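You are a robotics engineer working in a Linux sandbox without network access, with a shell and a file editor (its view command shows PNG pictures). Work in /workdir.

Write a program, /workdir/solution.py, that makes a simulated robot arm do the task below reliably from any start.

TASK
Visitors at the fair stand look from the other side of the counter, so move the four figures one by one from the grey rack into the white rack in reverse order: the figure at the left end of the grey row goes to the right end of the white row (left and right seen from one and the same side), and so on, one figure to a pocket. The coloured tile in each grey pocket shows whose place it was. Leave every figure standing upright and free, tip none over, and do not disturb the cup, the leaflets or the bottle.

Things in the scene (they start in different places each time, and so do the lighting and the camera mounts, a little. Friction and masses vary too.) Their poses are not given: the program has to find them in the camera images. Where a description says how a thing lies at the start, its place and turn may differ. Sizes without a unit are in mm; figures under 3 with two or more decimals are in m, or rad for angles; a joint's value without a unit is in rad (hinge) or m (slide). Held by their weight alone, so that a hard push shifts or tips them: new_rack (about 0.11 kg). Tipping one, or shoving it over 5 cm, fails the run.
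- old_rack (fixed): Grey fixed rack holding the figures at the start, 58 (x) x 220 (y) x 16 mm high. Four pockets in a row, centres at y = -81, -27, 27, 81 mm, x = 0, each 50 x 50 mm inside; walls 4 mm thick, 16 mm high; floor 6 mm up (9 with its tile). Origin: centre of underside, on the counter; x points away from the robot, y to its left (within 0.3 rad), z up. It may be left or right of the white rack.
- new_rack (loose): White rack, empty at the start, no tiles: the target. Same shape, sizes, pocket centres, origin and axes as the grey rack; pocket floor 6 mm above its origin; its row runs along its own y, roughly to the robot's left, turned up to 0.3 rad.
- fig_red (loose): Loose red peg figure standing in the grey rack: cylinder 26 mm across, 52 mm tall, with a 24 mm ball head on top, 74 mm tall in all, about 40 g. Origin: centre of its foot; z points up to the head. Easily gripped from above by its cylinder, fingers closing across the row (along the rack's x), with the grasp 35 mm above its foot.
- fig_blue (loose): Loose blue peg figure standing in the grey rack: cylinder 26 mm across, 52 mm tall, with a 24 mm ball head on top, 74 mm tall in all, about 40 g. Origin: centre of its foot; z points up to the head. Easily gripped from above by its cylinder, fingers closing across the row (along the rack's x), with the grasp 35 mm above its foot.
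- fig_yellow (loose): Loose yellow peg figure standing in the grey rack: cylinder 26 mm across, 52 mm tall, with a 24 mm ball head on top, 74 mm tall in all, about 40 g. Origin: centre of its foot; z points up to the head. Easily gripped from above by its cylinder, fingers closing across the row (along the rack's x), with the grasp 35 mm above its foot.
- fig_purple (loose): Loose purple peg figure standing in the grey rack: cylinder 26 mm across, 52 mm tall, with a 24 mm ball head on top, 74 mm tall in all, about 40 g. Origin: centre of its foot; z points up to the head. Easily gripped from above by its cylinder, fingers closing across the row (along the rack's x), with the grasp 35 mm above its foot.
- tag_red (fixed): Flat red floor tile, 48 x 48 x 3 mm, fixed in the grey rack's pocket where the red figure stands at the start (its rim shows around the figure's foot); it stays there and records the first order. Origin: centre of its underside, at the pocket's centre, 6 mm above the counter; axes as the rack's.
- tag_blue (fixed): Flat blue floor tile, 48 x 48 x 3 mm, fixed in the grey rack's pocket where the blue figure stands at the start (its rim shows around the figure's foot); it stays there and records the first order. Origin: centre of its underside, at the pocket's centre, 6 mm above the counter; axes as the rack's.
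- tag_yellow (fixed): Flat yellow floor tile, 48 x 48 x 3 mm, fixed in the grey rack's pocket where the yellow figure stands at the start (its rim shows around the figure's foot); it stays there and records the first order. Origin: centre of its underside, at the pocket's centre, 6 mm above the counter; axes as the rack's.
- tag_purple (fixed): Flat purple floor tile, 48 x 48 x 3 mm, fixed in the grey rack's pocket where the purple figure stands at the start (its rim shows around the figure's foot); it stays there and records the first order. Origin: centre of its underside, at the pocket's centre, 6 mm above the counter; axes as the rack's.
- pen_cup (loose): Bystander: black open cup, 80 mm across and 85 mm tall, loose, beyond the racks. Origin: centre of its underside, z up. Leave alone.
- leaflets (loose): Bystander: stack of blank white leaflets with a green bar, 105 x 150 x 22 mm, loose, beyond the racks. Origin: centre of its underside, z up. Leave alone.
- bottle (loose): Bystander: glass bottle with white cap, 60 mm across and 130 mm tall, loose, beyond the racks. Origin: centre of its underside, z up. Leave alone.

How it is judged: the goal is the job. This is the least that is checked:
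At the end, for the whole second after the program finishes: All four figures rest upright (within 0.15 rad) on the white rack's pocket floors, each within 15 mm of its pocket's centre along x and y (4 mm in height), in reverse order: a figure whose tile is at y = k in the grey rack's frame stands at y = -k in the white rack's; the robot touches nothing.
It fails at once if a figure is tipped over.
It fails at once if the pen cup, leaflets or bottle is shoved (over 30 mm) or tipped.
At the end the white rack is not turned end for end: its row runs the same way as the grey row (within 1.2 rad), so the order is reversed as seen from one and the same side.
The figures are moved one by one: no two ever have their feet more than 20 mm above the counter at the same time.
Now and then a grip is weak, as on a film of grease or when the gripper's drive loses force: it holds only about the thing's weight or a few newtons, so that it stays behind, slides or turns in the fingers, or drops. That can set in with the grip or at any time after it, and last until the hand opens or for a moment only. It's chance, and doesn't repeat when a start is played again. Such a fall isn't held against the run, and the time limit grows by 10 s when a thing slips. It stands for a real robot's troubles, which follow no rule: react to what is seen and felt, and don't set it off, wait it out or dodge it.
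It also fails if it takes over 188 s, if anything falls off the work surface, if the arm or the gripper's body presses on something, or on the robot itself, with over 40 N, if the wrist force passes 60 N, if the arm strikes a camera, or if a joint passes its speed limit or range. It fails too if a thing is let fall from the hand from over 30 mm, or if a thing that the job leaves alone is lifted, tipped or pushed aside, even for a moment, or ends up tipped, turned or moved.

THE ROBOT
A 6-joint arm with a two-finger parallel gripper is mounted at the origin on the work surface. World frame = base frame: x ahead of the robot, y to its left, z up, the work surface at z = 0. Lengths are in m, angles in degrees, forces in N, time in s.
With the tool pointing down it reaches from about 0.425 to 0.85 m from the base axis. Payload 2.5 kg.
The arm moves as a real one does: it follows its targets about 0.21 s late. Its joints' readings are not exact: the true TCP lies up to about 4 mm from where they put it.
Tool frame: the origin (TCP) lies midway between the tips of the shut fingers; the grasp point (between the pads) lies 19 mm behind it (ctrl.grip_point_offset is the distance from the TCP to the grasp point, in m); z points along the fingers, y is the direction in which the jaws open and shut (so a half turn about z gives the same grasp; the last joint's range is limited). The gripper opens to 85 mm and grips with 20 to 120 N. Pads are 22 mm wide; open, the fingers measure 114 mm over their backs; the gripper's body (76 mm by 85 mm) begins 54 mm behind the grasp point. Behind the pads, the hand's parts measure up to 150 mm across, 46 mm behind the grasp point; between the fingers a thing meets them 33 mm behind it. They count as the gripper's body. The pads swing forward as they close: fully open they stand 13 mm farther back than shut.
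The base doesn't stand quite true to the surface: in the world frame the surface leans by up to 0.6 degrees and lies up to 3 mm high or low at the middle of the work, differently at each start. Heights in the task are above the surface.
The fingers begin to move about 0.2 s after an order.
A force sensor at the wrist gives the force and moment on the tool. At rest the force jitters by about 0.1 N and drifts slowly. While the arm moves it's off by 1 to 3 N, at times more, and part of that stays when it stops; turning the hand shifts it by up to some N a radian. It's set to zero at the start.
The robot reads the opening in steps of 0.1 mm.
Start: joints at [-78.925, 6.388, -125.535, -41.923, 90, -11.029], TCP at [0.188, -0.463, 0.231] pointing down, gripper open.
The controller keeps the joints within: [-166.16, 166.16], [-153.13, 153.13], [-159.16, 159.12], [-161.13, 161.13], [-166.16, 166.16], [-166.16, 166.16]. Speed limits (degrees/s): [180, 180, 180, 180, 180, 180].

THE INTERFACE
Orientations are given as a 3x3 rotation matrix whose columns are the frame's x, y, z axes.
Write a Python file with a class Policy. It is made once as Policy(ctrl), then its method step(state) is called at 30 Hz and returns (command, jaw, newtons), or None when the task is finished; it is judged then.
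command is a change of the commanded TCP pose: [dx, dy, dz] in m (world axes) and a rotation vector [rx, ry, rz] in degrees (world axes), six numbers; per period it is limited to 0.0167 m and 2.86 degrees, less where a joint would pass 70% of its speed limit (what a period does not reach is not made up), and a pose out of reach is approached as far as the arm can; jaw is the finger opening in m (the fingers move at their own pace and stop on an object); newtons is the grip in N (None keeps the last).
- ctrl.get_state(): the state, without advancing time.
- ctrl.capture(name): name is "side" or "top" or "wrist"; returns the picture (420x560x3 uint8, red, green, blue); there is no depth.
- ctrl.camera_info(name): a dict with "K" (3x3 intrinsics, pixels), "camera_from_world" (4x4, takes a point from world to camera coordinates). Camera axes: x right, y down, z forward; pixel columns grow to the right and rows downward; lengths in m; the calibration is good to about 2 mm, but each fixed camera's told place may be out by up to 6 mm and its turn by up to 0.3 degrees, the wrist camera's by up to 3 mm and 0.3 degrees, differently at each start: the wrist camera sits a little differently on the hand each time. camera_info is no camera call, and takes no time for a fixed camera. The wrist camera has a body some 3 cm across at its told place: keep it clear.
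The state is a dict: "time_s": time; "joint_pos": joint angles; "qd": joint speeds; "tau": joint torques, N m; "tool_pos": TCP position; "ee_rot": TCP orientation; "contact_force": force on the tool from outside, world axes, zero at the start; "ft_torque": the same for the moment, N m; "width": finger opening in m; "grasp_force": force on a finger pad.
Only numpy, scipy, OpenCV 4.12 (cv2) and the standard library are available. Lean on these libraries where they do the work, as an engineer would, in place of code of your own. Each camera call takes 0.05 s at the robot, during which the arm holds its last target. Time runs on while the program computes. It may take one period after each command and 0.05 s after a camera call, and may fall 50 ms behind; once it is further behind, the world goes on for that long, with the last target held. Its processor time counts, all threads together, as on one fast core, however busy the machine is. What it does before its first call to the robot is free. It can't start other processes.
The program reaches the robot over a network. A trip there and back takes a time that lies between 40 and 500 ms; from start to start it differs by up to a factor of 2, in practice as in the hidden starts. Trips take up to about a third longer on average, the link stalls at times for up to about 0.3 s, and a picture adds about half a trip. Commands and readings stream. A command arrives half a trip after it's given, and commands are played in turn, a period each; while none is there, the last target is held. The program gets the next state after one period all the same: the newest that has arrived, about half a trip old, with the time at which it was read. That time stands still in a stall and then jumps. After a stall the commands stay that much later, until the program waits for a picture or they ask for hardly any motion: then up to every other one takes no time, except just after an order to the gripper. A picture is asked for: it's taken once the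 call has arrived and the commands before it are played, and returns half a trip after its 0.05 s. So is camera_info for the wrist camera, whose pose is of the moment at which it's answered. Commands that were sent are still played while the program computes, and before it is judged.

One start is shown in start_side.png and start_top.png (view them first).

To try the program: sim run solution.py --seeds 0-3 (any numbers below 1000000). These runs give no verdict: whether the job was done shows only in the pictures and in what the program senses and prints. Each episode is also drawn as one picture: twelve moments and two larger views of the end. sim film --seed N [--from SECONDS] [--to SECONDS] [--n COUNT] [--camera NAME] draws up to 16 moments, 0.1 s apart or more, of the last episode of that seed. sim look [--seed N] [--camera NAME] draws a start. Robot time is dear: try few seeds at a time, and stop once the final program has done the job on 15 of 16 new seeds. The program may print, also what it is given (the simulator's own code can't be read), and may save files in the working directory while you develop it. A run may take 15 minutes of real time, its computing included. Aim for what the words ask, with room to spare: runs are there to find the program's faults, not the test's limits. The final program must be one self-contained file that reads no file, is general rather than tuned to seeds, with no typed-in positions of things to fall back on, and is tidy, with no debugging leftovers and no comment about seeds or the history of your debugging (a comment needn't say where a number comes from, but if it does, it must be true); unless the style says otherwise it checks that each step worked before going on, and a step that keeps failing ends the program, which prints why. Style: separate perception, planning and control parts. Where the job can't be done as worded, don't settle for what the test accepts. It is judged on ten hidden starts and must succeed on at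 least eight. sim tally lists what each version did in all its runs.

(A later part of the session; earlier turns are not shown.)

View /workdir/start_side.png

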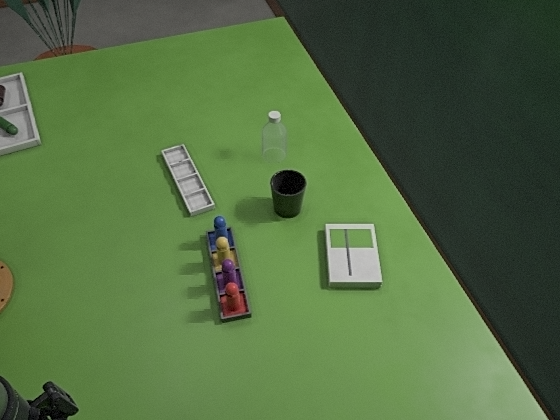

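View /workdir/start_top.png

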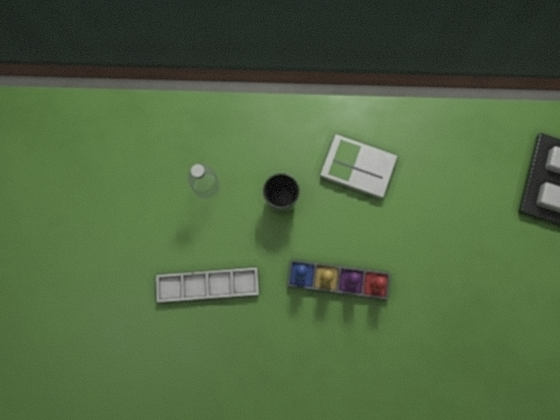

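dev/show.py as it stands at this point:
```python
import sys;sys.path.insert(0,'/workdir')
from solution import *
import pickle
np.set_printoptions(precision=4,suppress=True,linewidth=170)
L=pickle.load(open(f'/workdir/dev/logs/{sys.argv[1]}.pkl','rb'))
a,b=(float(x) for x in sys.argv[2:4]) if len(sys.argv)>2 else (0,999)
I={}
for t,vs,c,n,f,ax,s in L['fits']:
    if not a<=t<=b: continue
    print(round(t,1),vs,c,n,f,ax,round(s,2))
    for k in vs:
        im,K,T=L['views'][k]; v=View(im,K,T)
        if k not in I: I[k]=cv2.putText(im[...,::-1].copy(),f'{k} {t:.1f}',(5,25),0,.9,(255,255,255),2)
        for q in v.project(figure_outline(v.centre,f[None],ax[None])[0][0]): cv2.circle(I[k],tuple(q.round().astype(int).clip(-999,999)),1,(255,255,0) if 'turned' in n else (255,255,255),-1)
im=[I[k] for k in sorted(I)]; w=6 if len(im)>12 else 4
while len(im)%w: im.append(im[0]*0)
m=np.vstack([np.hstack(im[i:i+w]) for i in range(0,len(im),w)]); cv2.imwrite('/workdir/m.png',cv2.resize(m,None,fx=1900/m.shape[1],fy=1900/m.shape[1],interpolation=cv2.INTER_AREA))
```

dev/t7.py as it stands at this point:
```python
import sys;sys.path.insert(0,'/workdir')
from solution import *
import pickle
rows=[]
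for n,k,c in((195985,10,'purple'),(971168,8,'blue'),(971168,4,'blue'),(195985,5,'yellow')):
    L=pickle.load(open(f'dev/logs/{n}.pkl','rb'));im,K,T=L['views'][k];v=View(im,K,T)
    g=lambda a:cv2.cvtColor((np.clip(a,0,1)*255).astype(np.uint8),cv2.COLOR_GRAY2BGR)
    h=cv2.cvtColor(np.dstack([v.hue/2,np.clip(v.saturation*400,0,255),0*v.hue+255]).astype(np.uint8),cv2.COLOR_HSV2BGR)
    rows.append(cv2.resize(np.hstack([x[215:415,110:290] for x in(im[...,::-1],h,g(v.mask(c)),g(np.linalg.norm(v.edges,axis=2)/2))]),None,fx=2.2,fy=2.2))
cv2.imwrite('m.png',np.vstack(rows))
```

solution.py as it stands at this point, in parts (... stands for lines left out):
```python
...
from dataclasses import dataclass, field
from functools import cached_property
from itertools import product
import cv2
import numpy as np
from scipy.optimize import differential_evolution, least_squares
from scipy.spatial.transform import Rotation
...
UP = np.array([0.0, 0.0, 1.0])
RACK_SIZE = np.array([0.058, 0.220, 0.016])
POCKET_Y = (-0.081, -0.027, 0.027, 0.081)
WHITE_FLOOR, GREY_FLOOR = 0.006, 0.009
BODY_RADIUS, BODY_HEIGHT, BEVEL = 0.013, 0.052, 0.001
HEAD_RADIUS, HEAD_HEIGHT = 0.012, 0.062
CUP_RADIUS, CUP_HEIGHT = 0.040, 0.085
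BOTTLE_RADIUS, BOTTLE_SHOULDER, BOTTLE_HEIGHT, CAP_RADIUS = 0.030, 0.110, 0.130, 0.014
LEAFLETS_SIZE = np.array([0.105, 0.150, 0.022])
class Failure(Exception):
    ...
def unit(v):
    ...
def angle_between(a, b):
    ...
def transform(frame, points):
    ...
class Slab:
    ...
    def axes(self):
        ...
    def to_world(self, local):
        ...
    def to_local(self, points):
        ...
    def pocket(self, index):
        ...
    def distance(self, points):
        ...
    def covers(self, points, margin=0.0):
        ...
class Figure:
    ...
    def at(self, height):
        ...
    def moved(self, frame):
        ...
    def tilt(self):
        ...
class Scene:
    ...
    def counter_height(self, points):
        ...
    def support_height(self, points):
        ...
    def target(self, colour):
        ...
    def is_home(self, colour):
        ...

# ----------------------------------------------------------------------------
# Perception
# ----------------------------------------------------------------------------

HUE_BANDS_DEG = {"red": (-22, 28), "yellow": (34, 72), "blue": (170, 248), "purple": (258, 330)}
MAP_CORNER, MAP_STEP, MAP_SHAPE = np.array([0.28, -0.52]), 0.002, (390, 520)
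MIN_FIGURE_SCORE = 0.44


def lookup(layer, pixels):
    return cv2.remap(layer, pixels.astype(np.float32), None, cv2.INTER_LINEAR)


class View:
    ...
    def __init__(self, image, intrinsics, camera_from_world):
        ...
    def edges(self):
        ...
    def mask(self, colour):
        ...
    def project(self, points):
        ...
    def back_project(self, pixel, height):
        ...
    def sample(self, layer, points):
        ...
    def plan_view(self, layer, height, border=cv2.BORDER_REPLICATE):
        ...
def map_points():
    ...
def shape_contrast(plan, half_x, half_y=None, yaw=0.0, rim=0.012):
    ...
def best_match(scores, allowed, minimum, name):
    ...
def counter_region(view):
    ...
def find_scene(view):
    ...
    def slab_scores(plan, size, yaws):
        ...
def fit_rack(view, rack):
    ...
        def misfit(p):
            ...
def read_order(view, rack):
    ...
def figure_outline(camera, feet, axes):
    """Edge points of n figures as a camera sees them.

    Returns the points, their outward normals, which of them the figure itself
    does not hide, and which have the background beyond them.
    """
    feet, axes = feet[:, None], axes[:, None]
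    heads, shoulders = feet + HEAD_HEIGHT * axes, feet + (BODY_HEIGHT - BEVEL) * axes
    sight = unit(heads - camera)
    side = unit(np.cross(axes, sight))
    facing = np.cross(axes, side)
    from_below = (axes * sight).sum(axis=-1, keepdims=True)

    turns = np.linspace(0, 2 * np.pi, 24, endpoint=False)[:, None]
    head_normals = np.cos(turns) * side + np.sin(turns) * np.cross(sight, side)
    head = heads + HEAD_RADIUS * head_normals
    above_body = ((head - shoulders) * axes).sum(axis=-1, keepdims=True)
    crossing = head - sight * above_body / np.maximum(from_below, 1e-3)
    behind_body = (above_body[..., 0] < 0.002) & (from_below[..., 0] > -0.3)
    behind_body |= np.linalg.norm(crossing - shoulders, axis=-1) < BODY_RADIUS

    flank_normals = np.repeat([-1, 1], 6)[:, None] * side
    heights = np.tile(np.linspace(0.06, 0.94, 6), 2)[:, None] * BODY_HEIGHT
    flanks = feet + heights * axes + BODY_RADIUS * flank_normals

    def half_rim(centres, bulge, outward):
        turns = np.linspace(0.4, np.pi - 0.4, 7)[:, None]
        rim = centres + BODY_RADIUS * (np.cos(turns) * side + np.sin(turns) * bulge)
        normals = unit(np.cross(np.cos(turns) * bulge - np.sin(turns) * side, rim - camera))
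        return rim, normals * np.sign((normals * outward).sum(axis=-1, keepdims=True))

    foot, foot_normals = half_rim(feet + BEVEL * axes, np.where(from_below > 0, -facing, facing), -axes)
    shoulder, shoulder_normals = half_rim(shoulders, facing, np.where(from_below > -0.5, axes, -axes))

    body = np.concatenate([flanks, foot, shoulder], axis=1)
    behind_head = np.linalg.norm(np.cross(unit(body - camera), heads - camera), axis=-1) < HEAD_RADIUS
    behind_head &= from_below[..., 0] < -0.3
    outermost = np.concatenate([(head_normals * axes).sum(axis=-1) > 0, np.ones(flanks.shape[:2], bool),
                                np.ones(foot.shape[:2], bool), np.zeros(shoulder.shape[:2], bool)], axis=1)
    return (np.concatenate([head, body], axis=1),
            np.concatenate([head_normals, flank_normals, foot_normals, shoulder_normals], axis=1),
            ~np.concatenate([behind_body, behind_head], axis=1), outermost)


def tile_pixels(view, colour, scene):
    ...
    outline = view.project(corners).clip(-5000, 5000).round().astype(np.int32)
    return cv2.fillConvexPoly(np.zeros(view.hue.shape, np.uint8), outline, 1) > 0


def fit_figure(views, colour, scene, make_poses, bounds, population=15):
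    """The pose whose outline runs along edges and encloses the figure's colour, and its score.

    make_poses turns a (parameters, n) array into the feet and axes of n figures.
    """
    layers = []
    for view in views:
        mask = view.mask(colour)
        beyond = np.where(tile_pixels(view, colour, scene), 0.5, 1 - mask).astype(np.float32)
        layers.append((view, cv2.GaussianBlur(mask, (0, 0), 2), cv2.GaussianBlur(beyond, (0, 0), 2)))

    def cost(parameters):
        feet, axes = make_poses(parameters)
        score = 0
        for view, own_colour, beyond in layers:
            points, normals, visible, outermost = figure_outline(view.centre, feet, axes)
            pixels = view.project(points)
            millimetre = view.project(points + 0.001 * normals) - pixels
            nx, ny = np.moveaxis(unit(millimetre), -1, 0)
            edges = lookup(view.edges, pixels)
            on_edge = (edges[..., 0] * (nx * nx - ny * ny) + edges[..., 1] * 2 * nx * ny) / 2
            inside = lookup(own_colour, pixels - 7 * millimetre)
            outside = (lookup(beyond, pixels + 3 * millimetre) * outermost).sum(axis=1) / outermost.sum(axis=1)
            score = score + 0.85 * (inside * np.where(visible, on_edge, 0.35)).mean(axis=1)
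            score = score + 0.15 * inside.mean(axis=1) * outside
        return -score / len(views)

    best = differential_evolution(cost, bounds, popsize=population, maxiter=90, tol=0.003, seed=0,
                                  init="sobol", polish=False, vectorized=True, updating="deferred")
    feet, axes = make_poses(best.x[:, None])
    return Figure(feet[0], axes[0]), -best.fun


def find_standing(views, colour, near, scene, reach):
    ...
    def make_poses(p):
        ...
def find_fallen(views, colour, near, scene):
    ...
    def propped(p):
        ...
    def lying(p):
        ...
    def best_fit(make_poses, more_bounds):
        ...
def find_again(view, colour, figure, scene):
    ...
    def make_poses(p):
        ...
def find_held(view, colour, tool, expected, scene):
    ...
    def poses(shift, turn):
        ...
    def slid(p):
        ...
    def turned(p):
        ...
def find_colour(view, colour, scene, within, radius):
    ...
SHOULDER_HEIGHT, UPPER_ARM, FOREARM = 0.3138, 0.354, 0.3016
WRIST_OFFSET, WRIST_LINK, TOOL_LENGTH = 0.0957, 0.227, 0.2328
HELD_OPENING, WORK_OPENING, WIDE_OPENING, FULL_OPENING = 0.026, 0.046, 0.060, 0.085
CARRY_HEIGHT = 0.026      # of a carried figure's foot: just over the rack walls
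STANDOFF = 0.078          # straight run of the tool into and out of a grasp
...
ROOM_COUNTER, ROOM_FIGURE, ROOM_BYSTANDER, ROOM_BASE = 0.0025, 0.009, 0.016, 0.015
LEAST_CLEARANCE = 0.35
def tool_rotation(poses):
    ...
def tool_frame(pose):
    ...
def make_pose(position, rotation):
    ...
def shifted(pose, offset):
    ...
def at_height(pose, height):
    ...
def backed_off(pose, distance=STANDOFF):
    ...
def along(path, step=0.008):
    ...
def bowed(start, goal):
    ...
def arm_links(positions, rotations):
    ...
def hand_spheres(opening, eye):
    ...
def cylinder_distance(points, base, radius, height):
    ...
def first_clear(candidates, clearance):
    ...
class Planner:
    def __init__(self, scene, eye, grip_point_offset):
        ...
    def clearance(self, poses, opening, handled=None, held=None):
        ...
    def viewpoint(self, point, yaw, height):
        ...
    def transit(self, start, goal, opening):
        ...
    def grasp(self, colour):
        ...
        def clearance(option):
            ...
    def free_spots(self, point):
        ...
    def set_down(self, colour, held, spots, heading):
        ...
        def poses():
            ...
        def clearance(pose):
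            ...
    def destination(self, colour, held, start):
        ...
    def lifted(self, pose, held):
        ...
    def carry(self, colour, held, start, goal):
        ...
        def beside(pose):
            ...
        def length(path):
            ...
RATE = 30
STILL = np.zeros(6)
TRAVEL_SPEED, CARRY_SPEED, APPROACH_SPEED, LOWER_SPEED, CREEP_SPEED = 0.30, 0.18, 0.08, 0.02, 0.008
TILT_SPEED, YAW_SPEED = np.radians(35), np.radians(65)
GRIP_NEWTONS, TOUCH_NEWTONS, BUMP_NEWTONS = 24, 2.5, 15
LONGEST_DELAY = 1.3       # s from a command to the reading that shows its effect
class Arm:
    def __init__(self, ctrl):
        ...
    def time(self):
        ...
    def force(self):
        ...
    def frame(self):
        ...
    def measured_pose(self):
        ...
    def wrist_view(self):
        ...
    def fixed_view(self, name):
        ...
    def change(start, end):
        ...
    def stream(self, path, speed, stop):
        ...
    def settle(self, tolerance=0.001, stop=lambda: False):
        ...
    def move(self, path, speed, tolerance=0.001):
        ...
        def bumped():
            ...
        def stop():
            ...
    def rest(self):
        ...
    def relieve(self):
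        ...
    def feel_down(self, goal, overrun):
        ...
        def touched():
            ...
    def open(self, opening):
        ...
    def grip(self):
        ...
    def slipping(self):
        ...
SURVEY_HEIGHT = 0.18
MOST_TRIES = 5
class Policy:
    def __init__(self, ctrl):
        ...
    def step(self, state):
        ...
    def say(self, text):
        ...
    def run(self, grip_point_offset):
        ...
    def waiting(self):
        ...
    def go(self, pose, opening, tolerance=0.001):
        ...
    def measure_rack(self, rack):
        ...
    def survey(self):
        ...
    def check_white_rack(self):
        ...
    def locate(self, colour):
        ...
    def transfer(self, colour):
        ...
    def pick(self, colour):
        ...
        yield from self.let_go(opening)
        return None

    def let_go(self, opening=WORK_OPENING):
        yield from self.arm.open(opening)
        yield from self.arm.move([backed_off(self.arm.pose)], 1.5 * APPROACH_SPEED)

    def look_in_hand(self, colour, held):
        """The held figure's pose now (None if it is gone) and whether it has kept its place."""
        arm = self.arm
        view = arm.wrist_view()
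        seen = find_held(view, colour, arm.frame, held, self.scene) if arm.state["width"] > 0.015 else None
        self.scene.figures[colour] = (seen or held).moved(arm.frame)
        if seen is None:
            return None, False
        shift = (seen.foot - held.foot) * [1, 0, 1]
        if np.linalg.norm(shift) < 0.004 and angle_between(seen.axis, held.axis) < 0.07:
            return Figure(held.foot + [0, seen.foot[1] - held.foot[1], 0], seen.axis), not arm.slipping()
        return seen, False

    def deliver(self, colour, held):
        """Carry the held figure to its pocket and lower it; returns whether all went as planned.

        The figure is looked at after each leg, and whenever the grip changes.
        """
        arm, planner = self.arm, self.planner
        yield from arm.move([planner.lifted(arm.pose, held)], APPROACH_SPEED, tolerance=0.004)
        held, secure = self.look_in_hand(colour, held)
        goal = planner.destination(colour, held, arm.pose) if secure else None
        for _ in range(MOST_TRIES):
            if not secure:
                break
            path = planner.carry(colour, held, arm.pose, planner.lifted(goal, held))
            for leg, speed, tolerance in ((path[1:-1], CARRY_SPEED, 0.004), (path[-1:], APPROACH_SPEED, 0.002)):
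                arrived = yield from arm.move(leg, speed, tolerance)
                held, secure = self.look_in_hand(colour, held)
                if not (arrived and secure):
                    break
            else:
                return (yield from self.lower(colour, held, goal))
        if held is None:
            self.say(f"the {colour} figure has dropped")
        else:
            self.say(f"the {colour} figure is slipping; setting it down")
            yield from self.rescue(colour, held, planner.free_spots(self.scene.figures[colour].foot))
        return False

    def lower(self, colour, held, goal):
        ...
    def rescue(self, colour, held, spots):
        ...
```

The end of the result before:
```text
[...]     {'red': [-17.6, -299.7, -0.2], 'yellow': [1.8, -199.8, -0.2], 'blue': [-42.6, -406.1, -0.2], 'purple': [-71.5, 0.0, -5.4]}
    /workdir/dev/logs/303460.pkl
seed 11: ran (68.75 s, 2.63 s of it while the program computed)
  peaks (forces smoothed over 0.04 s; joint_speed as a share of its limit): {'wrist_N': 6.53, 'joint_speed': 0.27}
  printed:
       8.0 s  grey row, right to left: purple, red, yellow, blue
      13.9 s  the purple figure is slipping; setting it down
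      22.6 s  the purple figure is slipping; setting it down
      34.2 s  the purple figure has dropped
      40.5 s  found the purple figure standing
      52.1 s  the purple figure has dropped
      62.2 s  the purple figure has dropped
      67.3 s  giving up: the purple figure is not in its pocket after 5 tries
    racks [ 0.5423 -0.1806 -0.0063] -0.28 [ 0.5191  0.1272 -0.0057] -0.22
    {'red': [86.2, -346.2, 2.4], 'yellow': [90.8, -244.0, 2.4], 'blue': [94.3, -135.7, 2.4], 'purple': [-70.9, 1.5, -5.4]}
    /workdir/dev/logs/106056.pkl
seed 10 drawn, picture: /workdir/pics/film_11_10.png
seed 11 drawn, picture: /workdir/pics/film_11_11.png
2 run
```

```bash
cd /workdir; python3 dev/show.py 106056 9 55; python3 - <<'E'
import pickle,numpy as np
L=pickle.load(open('/workdir/dev/logs/303460.pkl','rb'))
for s,p,j in L['states'][::2]:
    if 23<s['time_s']<30: print(round(s['time_s'],2),(s['tool_pos']*1000).round(),j,round(s['width']*1000,1),round(s['grasp_force'],1))
E
```

View /workdir/m.png

```text
9.8 [3] purple find_again.make_poses [ 0.5236 -0.2617  0.0027] [0. 0. 1.] 0.59
13.7 [4] purple find_held.slid [ 0.5231 -0.2616  0.0039] [-0.0003  0.0003  1.    ] 0.59
13.7 [4] purple find_held.turned [ 0.5234 -0.2615  0.0022] [0.0023 0.0094 1.    ] 0.59
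17.4 [5] purple find_standing.make_poses [ 0.5236 -0.2619  0.0027] [0. 0. 1.] 0.58
18.7 [6] purple find_again.make_poses [ 0.5235 -0.2618  0.0027] [0. 0. 1.] 0.6
22.2 [7] purple find_held.slid [ 0.5231 -0.2617  0.0041] [-0.0002 -0.0001  1.    ] 0.53
22.2 [7] purple find_held.turned [ 0.5242 -0.2612  0.0017] [0.0011 0.0042 1.    ] 0.54
27.1 [8] purple find_standing.make_poses [ 0.523  -0.2618  0.0027] [0. 0. 1.] 0.59
28.2 [9] purple find_again.make_poses [ 0.5227 -0.2617  0.0027] [0. 0. 1.] 0.59
31.5 [10] purple find_held.slid [ 0.5224 -0.2616  0.0206] [-0.0001 -0.0002  1.    ] 0.57
31.5 [10] purple find_held.turned [ 0.5221 -0.2615  0.0216] [-0.0038 -0.013   0.9999] 0.58
36.5 [12] purple find_standing.make_poses [ 0.4767 -0.0983 -0.0061] [0. 0. 1.] 0.0
40.2 [13, 14] purple find_standing.make_poses [ 0.4561 -0.1725 -0.0062] [0. 0. 1.] 0.59
45.0 [16] purple find_again.make_poses [ 0.4575 -0.172  -0.0062] [0. 0. 1.] 0.63
48.5 [17] purple find_held.slid [ 0.4571 -0.1717  0.0207] [ 0.0002 -0.0004  1.    ] 0.6
48.5 [17] purple find_held.turned [ 0.457  -0.1711  0.0217] [-0.0051 -0.0188  0.9998] 0.62
51.8 [18] purple find_held.slid [0.4735 0.2199 0.0213] [ 0.0001 -0.0002  1.    ] 0.41
51.8 [18] purple find_held.turned [0.4819 0.2571 0.0336] [-0.1332 -0.5961  0.7917] 0.43
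54.3 [19] purple find_standing.make_poses [ 0.4681  0.224  -0.0057] [0. 0. 1.] 0.61
23.07 [ 535. -266.   31.] 0.0 46.0 0.0
23.14 [ 535. -266.   31.] 0.0 46.0 0.0
23.2 [ 535. -266.   31.] 0.0 46.0 0.0
23.27 [ 535. -266.   31.] 0.0 46.0 0.0
23.32 [ 535. -266.   31.] 0.0 41.3 0.0
23.38 [ 535. -266.   31.] 0.0 31.5 0.6
23.44 [ 535. -266.   31.] 0.0 25.3 23.6
23.54 [ 535. -266.   31.] 0.0 25.3 23.6
23.6 [ 535. -266.   31.] 0.0 25.3 23.6
23.66 [ 535. -266.   31.] 0.0 25.3 23.6
23.73 [ 535. -266.   31.] 0.0 25.3 23.6
23.79 [ 535. -266.   31.] 0.0 25.3 23.6
23.86 [ 535. -266.   31.] 0.0 25.3 23.6
23.93 [ 535. -266.   31.] 0.0 25.3 23.6
23.99 [ 535. -266.   31.] 0.0 25.3 23.6
24.07 [ 535. -266.   31.] 0.0 25.3 23.6
24.12 [ 534. -266.   32.] 0.0 25.3 23.6
24.2 [ 535. -266.   37.] 0.0 25.3 23.6
24.26 [ 535. -266.   41.] 0.0 25.3 23.6
24.29 [ 535. -266.   42.] 0.0 25.3 23.6
24.98 [ 535. -266.   47.] 0.0 25.3 23.6
25.02 [ 535. -266.   47.] 0.0 25.3 23.6
25.12 [ 535. -266.   47.] 0.0 25.3 23.6
25.18 [ 535. -266.   47.] 0.0 25.3 23.6
25.24 [ 535. -266.   47.] 0.0 25.3 23.6
25.32 [ 534. -265.   47.] 0.0 25.3 23.6
25.38 [ 533. -264.   47.] 0.0 25.3 23.6
25.45 [ 529. -263.   47.] 0.0 25.3 23.6
25.52 [ 524. -263.   47.] 0.0 25.3 23.6
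25.57 [ 517. -261.   47.] 0.0 25.3 23.6
25.66 [ 505. -259.   47.] 0.0 25.3 23.6
25.73 [ 495. -256.   47.] 0.0 25.3 23.6
25.77 [ 489. -253.   47.] 0.0 25.3 23.6
25.86 [ 479. -245.   47.] 0.0 25.3 23.6
25.92 [ 475. -239.   47.] 0.0 25.3 23.6
25.97 [ 472. -233.   47.] 0.0 25.3 23.6
26.04 [ 470. -222.   48.] 0.0 25.3 23.6
26.11 [ 468. -212.   48.] 0.0 25.3 23.6
26.18 [ 466. -199.   48.] 0.0 25.3 23.6
26.23 [ 465. -192.   48.] 0.0 25.3 23.6
26.27 [ 465. -185.   48.] 0.0 25.3 23.6
26.27 [ 465. -185.   48.] 0.0 25.3 23.6
26.45 [ 461. -151.   48.] 0.0 25.3 23.6
26.52 [ 460. -140.   48.] 0.0 25.3 23.6
26.57 [ 459. -133.   48.] 0.0 25.3 23.6
26.64 [ 458. -127.   49.] 0.0 25.3 23.6
26.72 [ 457. -117.   49.] 0.0 25.3 23.6
26.77 [ 456. -109.   49.] 0.0 25.3 23.6
26.85 [455. -96.  49.] 0.0 25.3 23.6
26.93 [453. -83.  49.] 0.0 25.3 23.6
26.98 [452. -75.  49.] 0.0 25.3 23.6
27.05 [451. -61.  49.] 0.0 25.3 23.6
27.12 [450. -50.  49.] 0.0 25.3 23.6
27.16 [449. -42.  49.] 0.0 25.3 23.6
27.26 [447. -24.  50.] 0.0 25.3 23.6
27.32 [446. -14.  50.] 0.0 25.3 23.6
27.39 [445.  -1.  50.] 0.0 25.3 23.6
27.43 [444.   7.  50.] 0.0 25.3 23.6
27.48 [443.  14.  50.] 0.0 25.3 23.6
27.58 [441.  34.  50.] 0.0 25.3 23.6
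27.63 [440.  43.  50.] 0.0 25.3 23.6
27.73 [438.  59.  50.] 0.0 25.3 23.6
27.78 [437.  69.  51.] 0.0 25.3 23.6
27.85 [435.  81.  51.] 0.0 25.3 23.6
27.89 [434.  89.  51.] 0.0 25.3 23.6
27.93 [433.  96.  51.] 0.0 25.3 23.6
27.93 [433.  96.  51.] 0.0 25.3 23.6
27.93 [433.  96.  51.] 0.0 25.3 23.6
28.16 [429. 137.  51.] 0.0 25.3 23.6
28.25 [427. 153.  51.] 0.0 25.3 23.6
28.32 [426. 163.  51.] 0.0 25.3 23.6
28.39 [425. 171.  51.] 0.0 25.3 23.6
28.46 [424. 179.  51.] 0.0 25.3 23.6
28.52 [423. 188.  51.] 0.0 25.3 23.6
28.58 [422. 198.  51.] 0.0 25.3 23.6
28.65 [421. 208.  51.] 0.0 25.3 23.6
28.73 [420. 217.  51.] 0.0 25.3 23.6
28.78 [419. 222.  51.] 0.0 25.3 23.6
28.85 [419. 225.  51.] 0.0 25.3 23.6
29.44 [418. 229.  51.] 0.046 25.3 23.6
29.48 [418. 229.  51.] 0.046 25.3 23.6
29.57 [418. 229.  51.] 0.046 25.3 23.6
29.65 [418. 229.  51.] 0.046 25.3 23.6
29.71 [418. 230.  51.] 0.046 25.3 23.6
29.76 [418. 230.  51.] 0.046 25.3 23.6
29.85 [418. 230.  51.] 0.046 30.0 0.0
29.92 [418. 230.  51.] 0.046 39.8 0.0
29.97 [418. 230.  51.] 0.046 45.6 0.0
```

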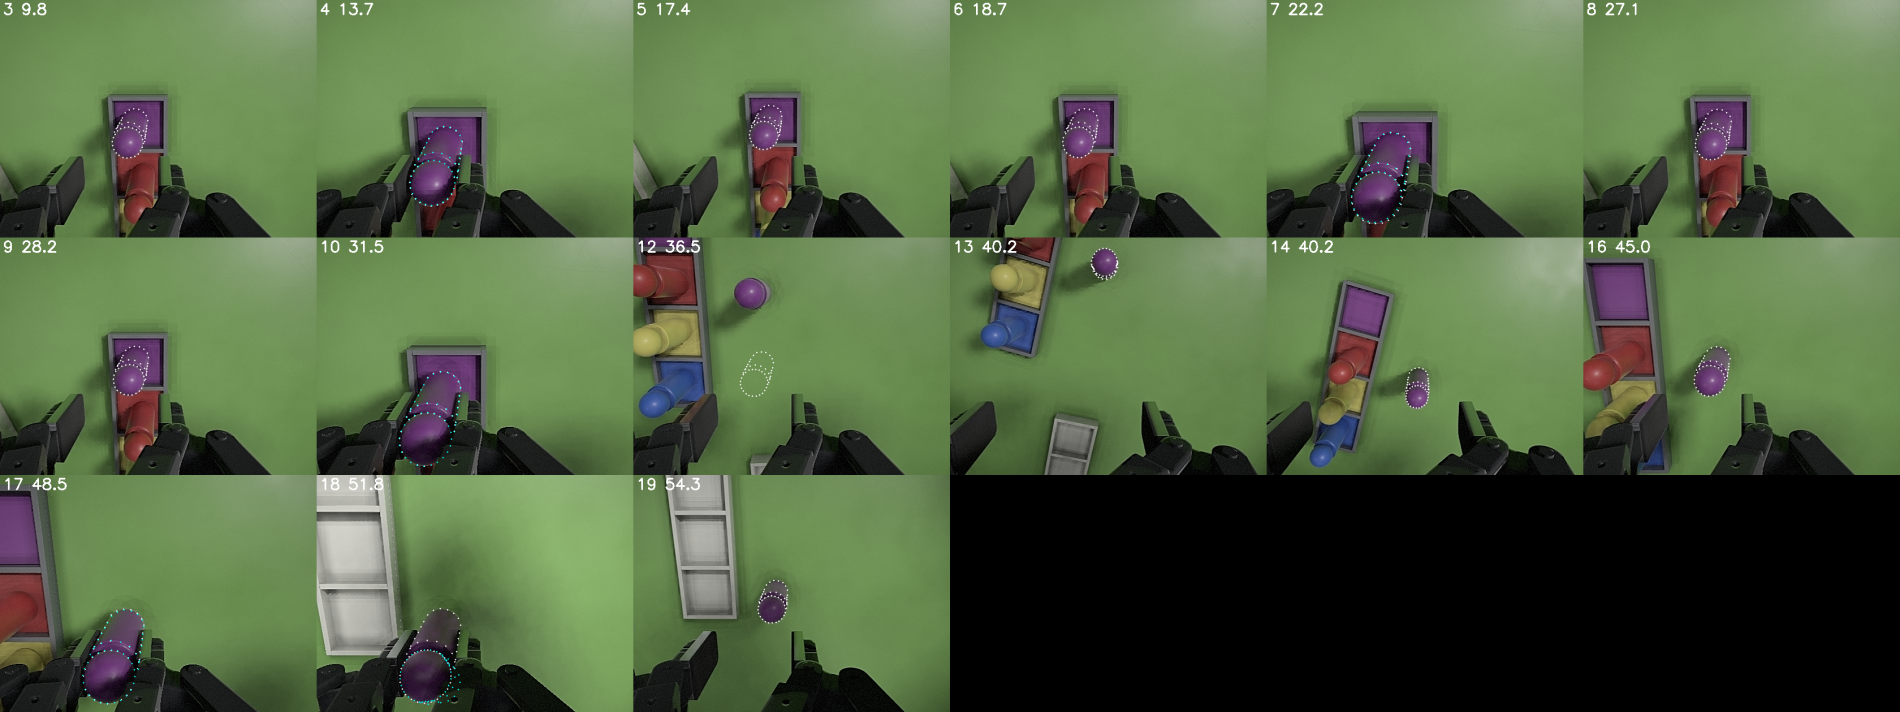

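```bash
cd /workdir; cat > dev/t7.py <<'E'
import sys;sys.path.insert(0,'/workdir')
from solution import *
import pickle
rows=[]
for n,k,c in((106056,18,'purple'),(303460,8,'purple'),(303460,10,'purple')):
    L=pickle.load(open(f'dev/logs/{n}.pkl','rb'));im,K,T=L['views'][k];v=View(im,K,T)
    g=lambda a:cv2.cvtColor((np.clip(a,0,1)*255).astype(np.uint8),cv2.COLOR_GRAY2BGR)
    h=cv2.cvtColor(np.dstack([v.hue/2,np.clip(v.saturation*400,0,255),0*v.hue+255]).astype(np.uint8),cv2.COLOR_HSV2BGR)
    rows.append(cv2.resize(np.hstack([x[215:415,110:290] for x in(im[...,::-1],h,g(v.mask(c)),g(np.linalg.norm(v.edges,axis=2)/2))]),None,fx=2.2,fy=2.2))
    print([v.rgb[y,x].round().tolist() for x,y in((218,250),(205,280),(190,350),(160,350),(250,380),(300,200))])
cv2.imwrite('m.png',np.vstack(rows))
L=pickle.load(open('/workdir/dev/logs/106056.pkl','rb'))
for s,p,j in L['states'][::2]:
    if 20.4<s['time_s']<25.5: print(round(s['time_s'],2),(s['tool_pos']*1000).round(),j,round(s['width']*1000,1),round(s['grasp_force'],1),s['contact_force'].round(1))
E
python3 dev/t7.py; python3 dev/show.py 303460 | grep held; python3 dev/t7.py >/dev/null
```

View /workdir/m.png

```text
[[59.0, 53.0, 52.0], [72.0, 57.0, 68.0], [65.0, 44.0, 70.0], [47.0, 23.0, 50.0], [23.0, 32.0, 18.0], [90.0, 122.0, 68.0]]
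[[63.0, 65.0, 55.0], [61.0, 57.0, 55.0], [62.0, 38.0, 66.0], [59.0, 32.0, 63.0], [12.0, 15.0, 12.0], [133.0, 168.0, 108.0]]
[[83.0, 110.0, 64.0], [100.0, 133.0, 77.0], [97.0, 130.0, 74.0], [94.0, 126.0, 70.0], [97.0, 129.0, 75.0], [174.0, 174.0, 169.0]]
20.41 [ 524. -262.   36.] 0.046 46.0 0.0 [ 0.4 -0.9  0.3]
20.48 [ 523. -262.   31.] 0.046 46.0 0.0 [-0.3  0.2  0.2]
20.55 [ 523. -262.   29.] 0.046 46.0 0.0 [-0.1 -0.2  0.2]
20.62 [ 523. -262.   28.] 0.046 46.0 0.0 [-0.1 -0.4  0.2]
20.68 [ 524. -262.   27.] 0.046 46.0 0.0 [-0.3  0.1  0.5]
20.75 [ 524. -262.   27.] 0.046 46.0 0.0 [-0.1 -0.1  0.4]
20.82 [ 524. -262.   27.] 0.0 46.0 0.0 [-0.3 -0.   0.5]
20.88 [ 524. -262.   27.] 0.0 46.0 0.0 [-0.4 -0.2  0.4]
20.94 [ 524. -262.   26.] 0.0 46.0 0.0 [-0.5 -0.1  0.6]
21.01 [ 524. -262.   26.] 0.0 46.0 0.0 [-0.5 -0.   0.4]
21.08 [ 524. -262.   26.] 0.0 46.0 0.0 [-0.4 -0.2  0.6]
21.15 [ 524. -262.   26.] 0.0 41.3 0.0 [-0.2  0.1  0.7]
21.19 [ 524. -262.   26.] 0.0 35.2 0.0 [-0.3 -0.1  0.5]
21.28 [ 524. -262.   26.] 0.0 25.3 23.8 [-0.1 -0.2 -0.1]
21.34 [ 524. -262.   26.] 0.0 25.3 24.2 [-0.3 -0.1  2. ]
21.41 [ 524. -262.   26.] 0.0 25.3 24.1 [-0.3 -0.2  1.3]
21.48 [ 524. -262.   26.] 0.0 25.3 24.1 [-0.3 -0.3  0.9]
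21.52 [ 524. -262.   26.] 0.0 25.3 24.1 [-0.2 -0.1  0.9]
21.62 [ 524. -262.   26.] 0.0 26.0 1.6 [-0.3 -0.2  0.3]
21.68 [ 524. -262.   26.] 0.0 26.0 1.3 [-0.3 -0.1  0.4]
21.75 [ 524. -262.   26.] 0.0 26.0 1.3 [-0.3 -0.2  0.3]
21.79 [ 524. -262.   26.] 0.0 26.0 1.3 [-0.3 -0.   0.4]
21.86 [ 524. -262.   27.] 0.0 26.0 1.3 [-0.7 -0.1 -0.1]
21.95 [ 524. -262.   28.] 0.0 26.0 1.2 [-0.3 -0.   0.6]
22.02 [ 524. -262.   29.] 0.0 26.0 1.2 [-0.3 -0.   0.1]
22.08 [ 524. -262.   29.] 0.0 26.0 1.2 [-0.1  0.1  0.5]
22.12 [ 524. -262.   29.] 0.0 26.0 1.2 [-0.3  0.1  0.4]
22.22 [ 524. -262.   29.] 0.0 26.0 1.2 [-0.1 -0.2  0.2]
22.77 [ 523. -262.   29.] 0.0 26.0 1.3 [ 0.1 -0.1  0.2]
22.84 [ 523. -262.   29.] 0.0 26.0 1.3 [-0.1  0.1  0. ]
22.91 [ 523. -262.   29.] 0.0 26.0 1.3 [-0.   0.1  0.7]
22.98 [ 523. -262.   29.] 0.0 26.0 1.3 [-0.   0.   0.3]
23.04 [ 523. -262.   29.] 0.0 26.0 1.3 [0.  0.  0.3]
23.11 [ 523. -262.   29.] 0.0 26.0 1.3 [-0.   0.3  0. ]
23.18 [ 523. -262.   29.] 0.0 26.0 1.3 [-0.   0.1  0.1]
23.22 [ 523. -262.   29.] 0.0 26.0 1.3 [-0.  -0.   0.2]
23.3 [ 523. -262.   29.] 0.0 26.0 1.3 [-0.  -0.   0.2]
23.35 [ 523. -262.   29.] 0.0 26.0 1.3 [-0.   0.4  0.4]
23.44 [ 523. -262.   28.] 0.0 26.0 1.4 [-0.1  0.2  0.3]
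23.51 [ 523. -262.   28.] 0.0 26.0 1.4 [-0.2  0.2  0.2]
23.57 [ 523. -262.   28.] 0.0 26.0 1.4 [ 0.1 -0.   0.4]
23.64 [ 523. -262.   28.] 0.0 26.0 1.4 [-0.1  0.1  0.5]
23.71 [ 523. -262.   28.] 0.0 26.0 1.4 [-0.2  0.4  0.5]
23.77 [ 523. -262.   27.] 0.0 26.0 1.4 [-0.4  0.1 -0. ]
23.83 [ 523. -262.   27.] 0.0 26.0 1.4 [-0.4  0.2  0.1]
23.9 [ 523. -262.   26.] 0.0 26.0 1.4 [-0.3 -0.   0.4]
23.96 [ 523. -262.   26.] 0.0 26.0 1.5 [-0.2  0.   0.4]
24.04 [ 523. -262.   26.] 0.0 26.0 1.5 [-0.2 -0.   0.3]
24.1 [ 523. -262.   26.] 0.0 26.0 1.3 [-0.2  0.2  0.3]
24.14 [ 523. -262.   26.] 0.0 26.0 1.3 [-0.   0.   0.3]
24.23 [ 524. -262.   26.] 0.0 26.0 1.3 [-0.3  0.1  0.6]
24.31 [ 524. -262.   26.] 0.0 26.0 1.3 [-0.2  0.2  0.5]
24.37 [ 524. -262.   25.] 0.0 26.0 1.3 [-0.4  0.4  0.4]
24.43 [ 524. -262.   25.] 0.0 26.0 1.3 [-0.1  0.2  0.6]
24.5 [ 523. -262.   24.] 0.0 26.0 1.3 [-0.2  0.3  0.8]
24.57 [ 523. -262.   24.] 0.0 26.0 1.3 [-0.2  0.1  0.6]
24.63 [ 523. -262.   24.] 0.0 26.0 1.3 [-0.4  0.   0.5]
24.71 [ 523. -262.   24.] 0.0 26.0 1.3 [-0.6 -0.1  0.5]
24.77 [ 524. -262.   24.] 0.0 26.0 1.3 [-0.6 -0.   0.6]
24.84 [ 524. -262.   24.] 0.0 26.0 1.3 [-0.6 -0.2  0.6]
24.91 [ 524. -262.   24.] 0.0 26.0 1.3 [-0.2 -0.3  0.3]
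24.97 [ 524. -262.   23.] 0.0 26.0 1.3 [-0.2 -0.3  0.4]
25.04 [ 524. -262.   23.] 0.0 26.0 1.3 [ 0.4 -0.2  0.2]
25.08 [ 523. -262.   22.] 0.046 26.0 1.3 [-0.1 -0.1  0.2]
25.18 [ 523. -262.   22.] 0.046 26.0 1.3 [ 0.1 -0.5  0.1]
25.23 [ 523. -262.   22.] 0.046 26.0 1.3 [-0.1 -0.2  0.2]
25.31 [ 523. -262.   22.] 0.046 26.0 1.3 [-0.2 -0.5  0.4]
25.38 [ 523. -262.   22.] 0.046 26.0 1.3 [-0.2 -0.4  0.2]
25.43 [ 523. -262.   22.] 0.046 29.4 0.0 [ 0.  -0.4  0.2]
14.8 [4] purple find_held.slid [ 0.5332 -0.2652  0.0075] [-0.0003  0.0004  1.    ] 0.56
14.8 [4] purple find_held.turned [ 0.5341 -0.2632  0.006 ] [-0.0052 -0.0226  0.9997] 0.58
24.3 [7] purple find_held.slid [ 0.5373 -0.2663  0.0228] [ 0.0002 -0.      1.    ] 0.58
24.3 [7] purple find_held.turned [ 0.5378 -0.2655  0.0217] [-0.0004 -0.0031  1.    ] 0.59
28.9 [8] purple find_held.slid [0.4206 0.2294 0.0277] [ 0.0002 -0.0001  1.    ] 0.43
28.9 [8] purple find_held.turned [0.4217 0.2348 0.0239] [ 0.0094 -0.0436  0.999 ] 0.44
39.6 [12] purple find_held.slid [0.4164 0.2268 0.028 ] [0.0005 0.     1.    ] 0.4
39.6 [12] purple find_held.turned [0.417  0.2283 0.0267] [-0.0023 -0.0133  0.9999] 0.41
50.4 [16] purple find_held.slid [0.4264 0.2257 0.0269] [0.0005 0.     1.    ] 0.41
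50.4 [16] purple find_held.turned [0.4339 0.2594 0.0357] [-0.1115 -0.5322  0.8393] 0.42
61.4 [20] purple find_held.slid [0.4217 0.2271 0.0277] [0.0005 0.     1.    ] 0.41
61.4 [20] purple find_held.turned [0.422  0.2273 0.027 ] [0.0009 0.0019 1.    ] 0.41
```

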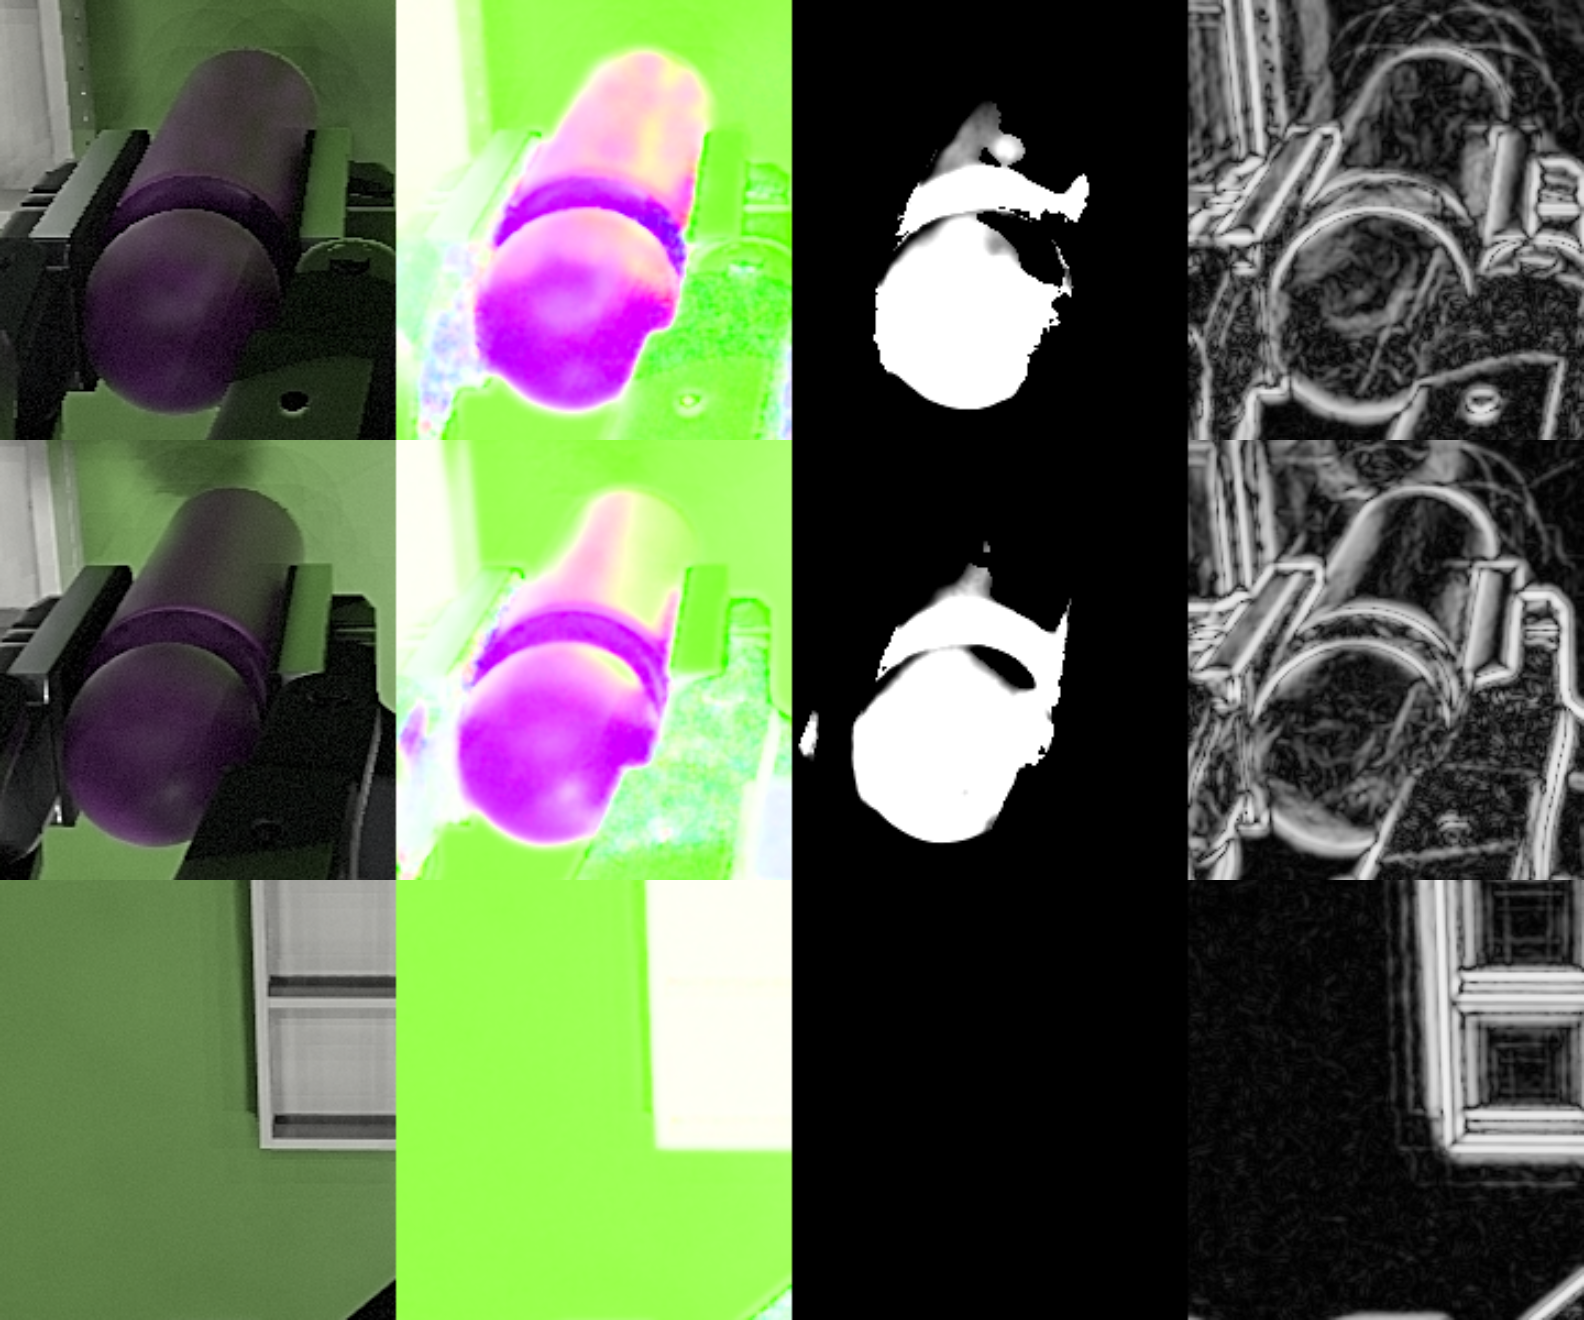

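```bash
cd /workdir; python3 - <<'E'
s=open('solution.py').read()
def R(a,b):
    global s
    assert s.count(a)==1,(a,s.count(a)); s=s.replace(a,b)
R('''    make_poses turns a (parameters, n) array into the feet and axes of n figures.
''','''    make_poses turns a (parameters, n) array into the feet and axes of n figures.
    Only the head must show the colour: in shadow, light from the counter dulls the body.
''')
R('''        beyond = np.where(tile_pixels(view, colour, scene), 0.5, 1 - mask).astype(np.float32)
        layers.append((view, cv2.GaussianBlur(mask, (0, 0), 2), cv2.GaussianBlur(beyond, (0, 0), 2)))
''','''        solid = np.maximum(mask, 0.85 * view.off_counter)
        beyond = np.where(tile_pixels(view, colour, scene), 0.5, 1 - mask).astype(np.float32)
        layers.append((view, *(cv2.GaussianBlur(layer, (0, 0), 2) for layer in (mask, solid, beyond))))
''')
R("for view, own_colour, beyond in layers","for view, mask, solid, beyond in layers")
R('''            inside = lookup(own_colour, pixels - 7 * millimetre)
''','''            inner = pixels - 7 * millimetre
            inside = lookup(solid, inner)
            own_head = np.minimum(lookup(mask, inner[:, :HEAD_POINTS]).mean(axis=1) / 0.6, 1)
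''')
R('''            score = score + 0.85 * (inside * np.where(visible, on_edge, 0.35)).mean(axis=1)
            score = score + 0.15 * inside.mean(axis=1) * outside
''','''            outline = (inside * np.where(visible, on_edge, 0.35)).mean(axis=1)
            score = score + own_head * (0.85 * outline + 0.15 * inside.mean(axis=1) * outside)
''')
R("np.linspace(0, 2 * np.pi, 24, endpoint=False)","np.linspace(0, 2 * np.pi, HEAD_POINTS, endpoint=False)")
R("MIN_FIGURE_SCORE = 0.44","HEAD_POINTS = 24\nMIN_FIGURE_SCORE = 0.44")
R('''    """Edge points of n figures as a camera sees them.
''','''    """Edge points of n figures as a camera sees them, those of the head first.
''')
a=s.index("    def look_in_hand"); b=s.index("    def deliver")
s=s[:a]+'''    def look_in_hand(self, colour, held):
        """The held figure's pose now (None if it is gone) and whether it is held securely."""
        arm = self.arm
        view = arm.wrist_view()
        self.scene.figures[colour] = held.moved(arm.frame)
        if arm.state["width"] < 0.015:
            return None, False
        seen = find_held(view, colour, arm.frame, held, self.scene)
        if seen is None:
            self.say(f"cannot make out the {colour} figure in the hand; going by feel")
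            return held, not arm.slipping()
        shift = (seen.foot - held.foot) * [1, 0, 1]
        if np.linalg.norm(shift) < 0.004 and angle_between(seen.axis, held.axis) < 0.07:
            return Figure(held.foot + [0, seen.foot[1] - held.foot[1], 0], held.axis), not arm.slipping()
        self.scene.figures[colour] = seen.moved(arm.frame)
        return seen, False

'''+s[b:]
open('solution.py','w').write(s)
E
python3 dev/t8.py 195985 106056 303460 | sed 's/np.float64//g;s/array//g'
```

```text
195985 [2] red stand [ 0.117  0.794 -0.042] 0.5 0.5
195985 [2] yellow stand [ 0.028 -0.035 -0.042] 0.58 0.51
195985 [2] blue stand [ 0.093  0.123 -0.042] 0.53 0.49
195985 [2] purple stand [ 1.592  2.953 -0.042] 0.58 0.52
195985 [3] yellow stand [ 0.061  0.137 -0.042] 0.65 0.61
195985 [4] yellow held (([ 0.   , -1.453, 24.563]), (0.0), (0.56)) (([ 0.754, -1.409, 24.499]), (-0.014), (0.58))
195985 [5] yellow held (([-0.   , -1.367, 24.162]), (0.0), (0.6)) (([ 0.556, -1.359, 24.527]), (-0.018), (0.62))
195985 [6] yellow held (([ 0.   , -1.433, 24.153]), (0.0), (0.58)) (([ 0.697, -1.438, 24.381]), (-0.017), (0.61))
195985 [7] yellow stand [-0.061  0.001 -0.02 ] 0.6 0.63
195985 [8] purple stand [ 0.029  0.074 -0.042] 0.61 0.58
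195985 [9] purple held (([-0.   , -1.139, 24.491]), (0.0), (0.59)) (([ 1.128, -0.942, 23.713]), (-0.014), (0.6))
195985 [10] purple held (([ 0.   , -1.072, 24.288]), (0.0), (0.62)) (([ 0.138, -1.123, 24.471]), (-0.004), (0.62))
195985 [11] purple stand [ 0.02  -1.115 -0.015] 0.25 0.33
195985 [12, 13] purple stand [-8.553  9.901 -0.088] 0.18 0.23
195985 [12, 13] purple fallen [ 0.45  -0.168  0.025] Figure(foot=([ 0.464, -0.199,  0.017]), axis=([-0.447,  0.894,  0.   ])) [0.38, 0.62, 0.53, 0.44, 0.39, 0.63, 0.53, 0.45] 1.94
195985 [15, 16] purple stand [-5.78  -4.173  0.019] 0.18 0.25
195985 [15, 16] purple fallen [ 0.45  -0.168  0.025] Figure(foot=([ 0.464, -0.199,  0.017]), axis=([-0.452,  0.892,  0.   ])) [0.38, 0.6, 0.51, 0.43, 0.41, 0.63, 0.41, 0.45] 2.01
195985 [17, 18] purple stand [-6.916 11.699 -0.105] 0.17 0.22
195985 [17, 18] purple fallen [ 0.45  -0.168  0.025] Figure(foot=([ 0.464, -0.199,  0.017]), axis=([-0.452,  0.892,  0.   ])) [0.38, 0.59, 0.52, 0.43, 0.41, 0.63, 0.53, 0.43] 2.03
106056 [2] red stand [ 0.043  0.059 -0.045] 0.53 0.53
106056 [2] yellow stand [ 0.008  0.026 -0.045] 0.59 0.59
106056 [2] blue stand [ 0.08   0.035 -0.045] 0.54 0.54
106056 [2] purple stand [-0.016  0.004 -0.045] 0.53 0.54
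106056 [3] purple stand [-0.018  0.008 -0.045] 0.59 0.59
106056 [4] purple held (([ 0.   ,  0.742, 40.445]), (-0.0), (0.59)) (([-0.12 ,  0.626, 41.725]), (-0.009), (0.59))
106056 [5] purple stand [ 0.043 -0.023 -0.045] 0.58 0.58
106056 [6] purple stand [ 0.043  0.025 -0.045] 0.6 0.6
106056 [7] purple held (([-0.   , -0.052, 27.088]), (0.0), (0.53)) (([ 0.679,  1.   , 24.138]), (0.008), (0.54))
106056 [8] purple stand [-0.003 -0.001 -0.045] 0.59 0.59
106056 [9] purple stand [ 0.012  0.023 -0.045] 0.59 0.59
106056 [10] purple held (([ 0.   ,  0.476, 22.913]), (0.0), (0.56)) (([ 0.306,  0.848, 21.298]), (0.014), (0.58))
106056 [12] purple stand [15.667 12.513  0.03 ] 0.0 0.0
106056 [13, 14] purple stand [ 0.018 -0.022 -0.036] 0.59 0.64
106056 [16] purple stand [ 0.016 -0.018 -0.035] 0.63 0.7
106056 [17] purple held (([ 0.   ,  0.503, 22.942]), (0.0), (0.61)) (([-0.107,  0.841, 21.278]), (0.019), (0.62))
106056 [18] purple held (([ 0.   ,  0.461, 22.917]), (0.0), (0.59)) (([-0.493,  0.289, 23.632]), (0.002), (0.59))
106056 [19] purple stand [-0.08  -0.114  0.168] 0.61 0.71
106056 [21] purple stand [-0.197 -0.178  0.167] 0.54 0.68
106056 [22] purple held (([ 0.   ,  0.457, 24.774]), (0.0), (0.56)) (([-0.41 ,  0.209, 26.025]), (-0.004), (0.57))
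106056 [23] purple stand [-0.004  0.034 -0.363] 0.6 0.7
303460 [2] red stand [-0.016 -0.078  0.045] 0.5 0.5
303460 [2] yellow stand [-0.026 -0.032  0.045] 0.56 0.56
303460 [2] blue stand [ 0.05  -0.029  0.045] 0.55 0.55
303460 [2] purple stand [ 0.01  -0.016  0.045] 0.49 0.49
303460 [3] purple stand [-0.004  0.003  0.045] 0.58 0.58
303460 [4] purple held (([ 0.   , -2.544, 41.068]), (-0.0), (0.57)) (([-1.616, -2.76 , 41.7  ]), (0.022), (0.58))
303460 [5] purple stand [-0.028 -0.02   0.045] 0.55 0.55
303460 [6] purple stand [-0.026 -0.056  0.045] 0.56 0.56
303460 [7] purple held (([ 0.   , -2.506, 25.208]), (-0.0), (0.61)) (([-0.594, -2.714, 25.778]), (0.005), (0.61))
303460 [8] purple held (([ 0.   , -2.27 , 25.121]), (-0.0), (0.56)) (([ 0.475, -1.93 , 23.906]), (0.003), (0.56))
303460 [9] purple stand [-0.051 -0.192  0.334] 0.6 0.63
303460 [11] purple stand [-0.129 -0.176  0.325] 0.57 0.61
303460 [12] purple held (([ 0.   , -2.284, 24.631]), (0.0), (0.56)) (([-0.817, -2.419, 25.501]), (0.004), (0.56))
303460 [13] purple stand [-0.149 -0.027 -0.031] 0.56 0.61
303460 [15] purple stand [-0.067  0.005 -0.029] 0.56 0.61
303460 [16] purple held (([ 0.   , -2.179, 25.162]), (-0.0), (0.56)) (([-0.625, -2.312, 25.49 ]), (0.007), (0.56))
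303460 [17] purple stand [-0.086 -0.134  0.363] 0.58 0.61
303460 [19] purple stand [-0.129 -0.108  0.365] 0.57 0.62
303460 [20] purple held (([ 0.   , -2.333, 24.712]), (-0.0), (0.56)) (([-0.488, -2.607, 25.862]), (-0.002), (0.56))
303460 [21] purple stand [-0.057 -0.038  0.076] 0.58 0.61
```

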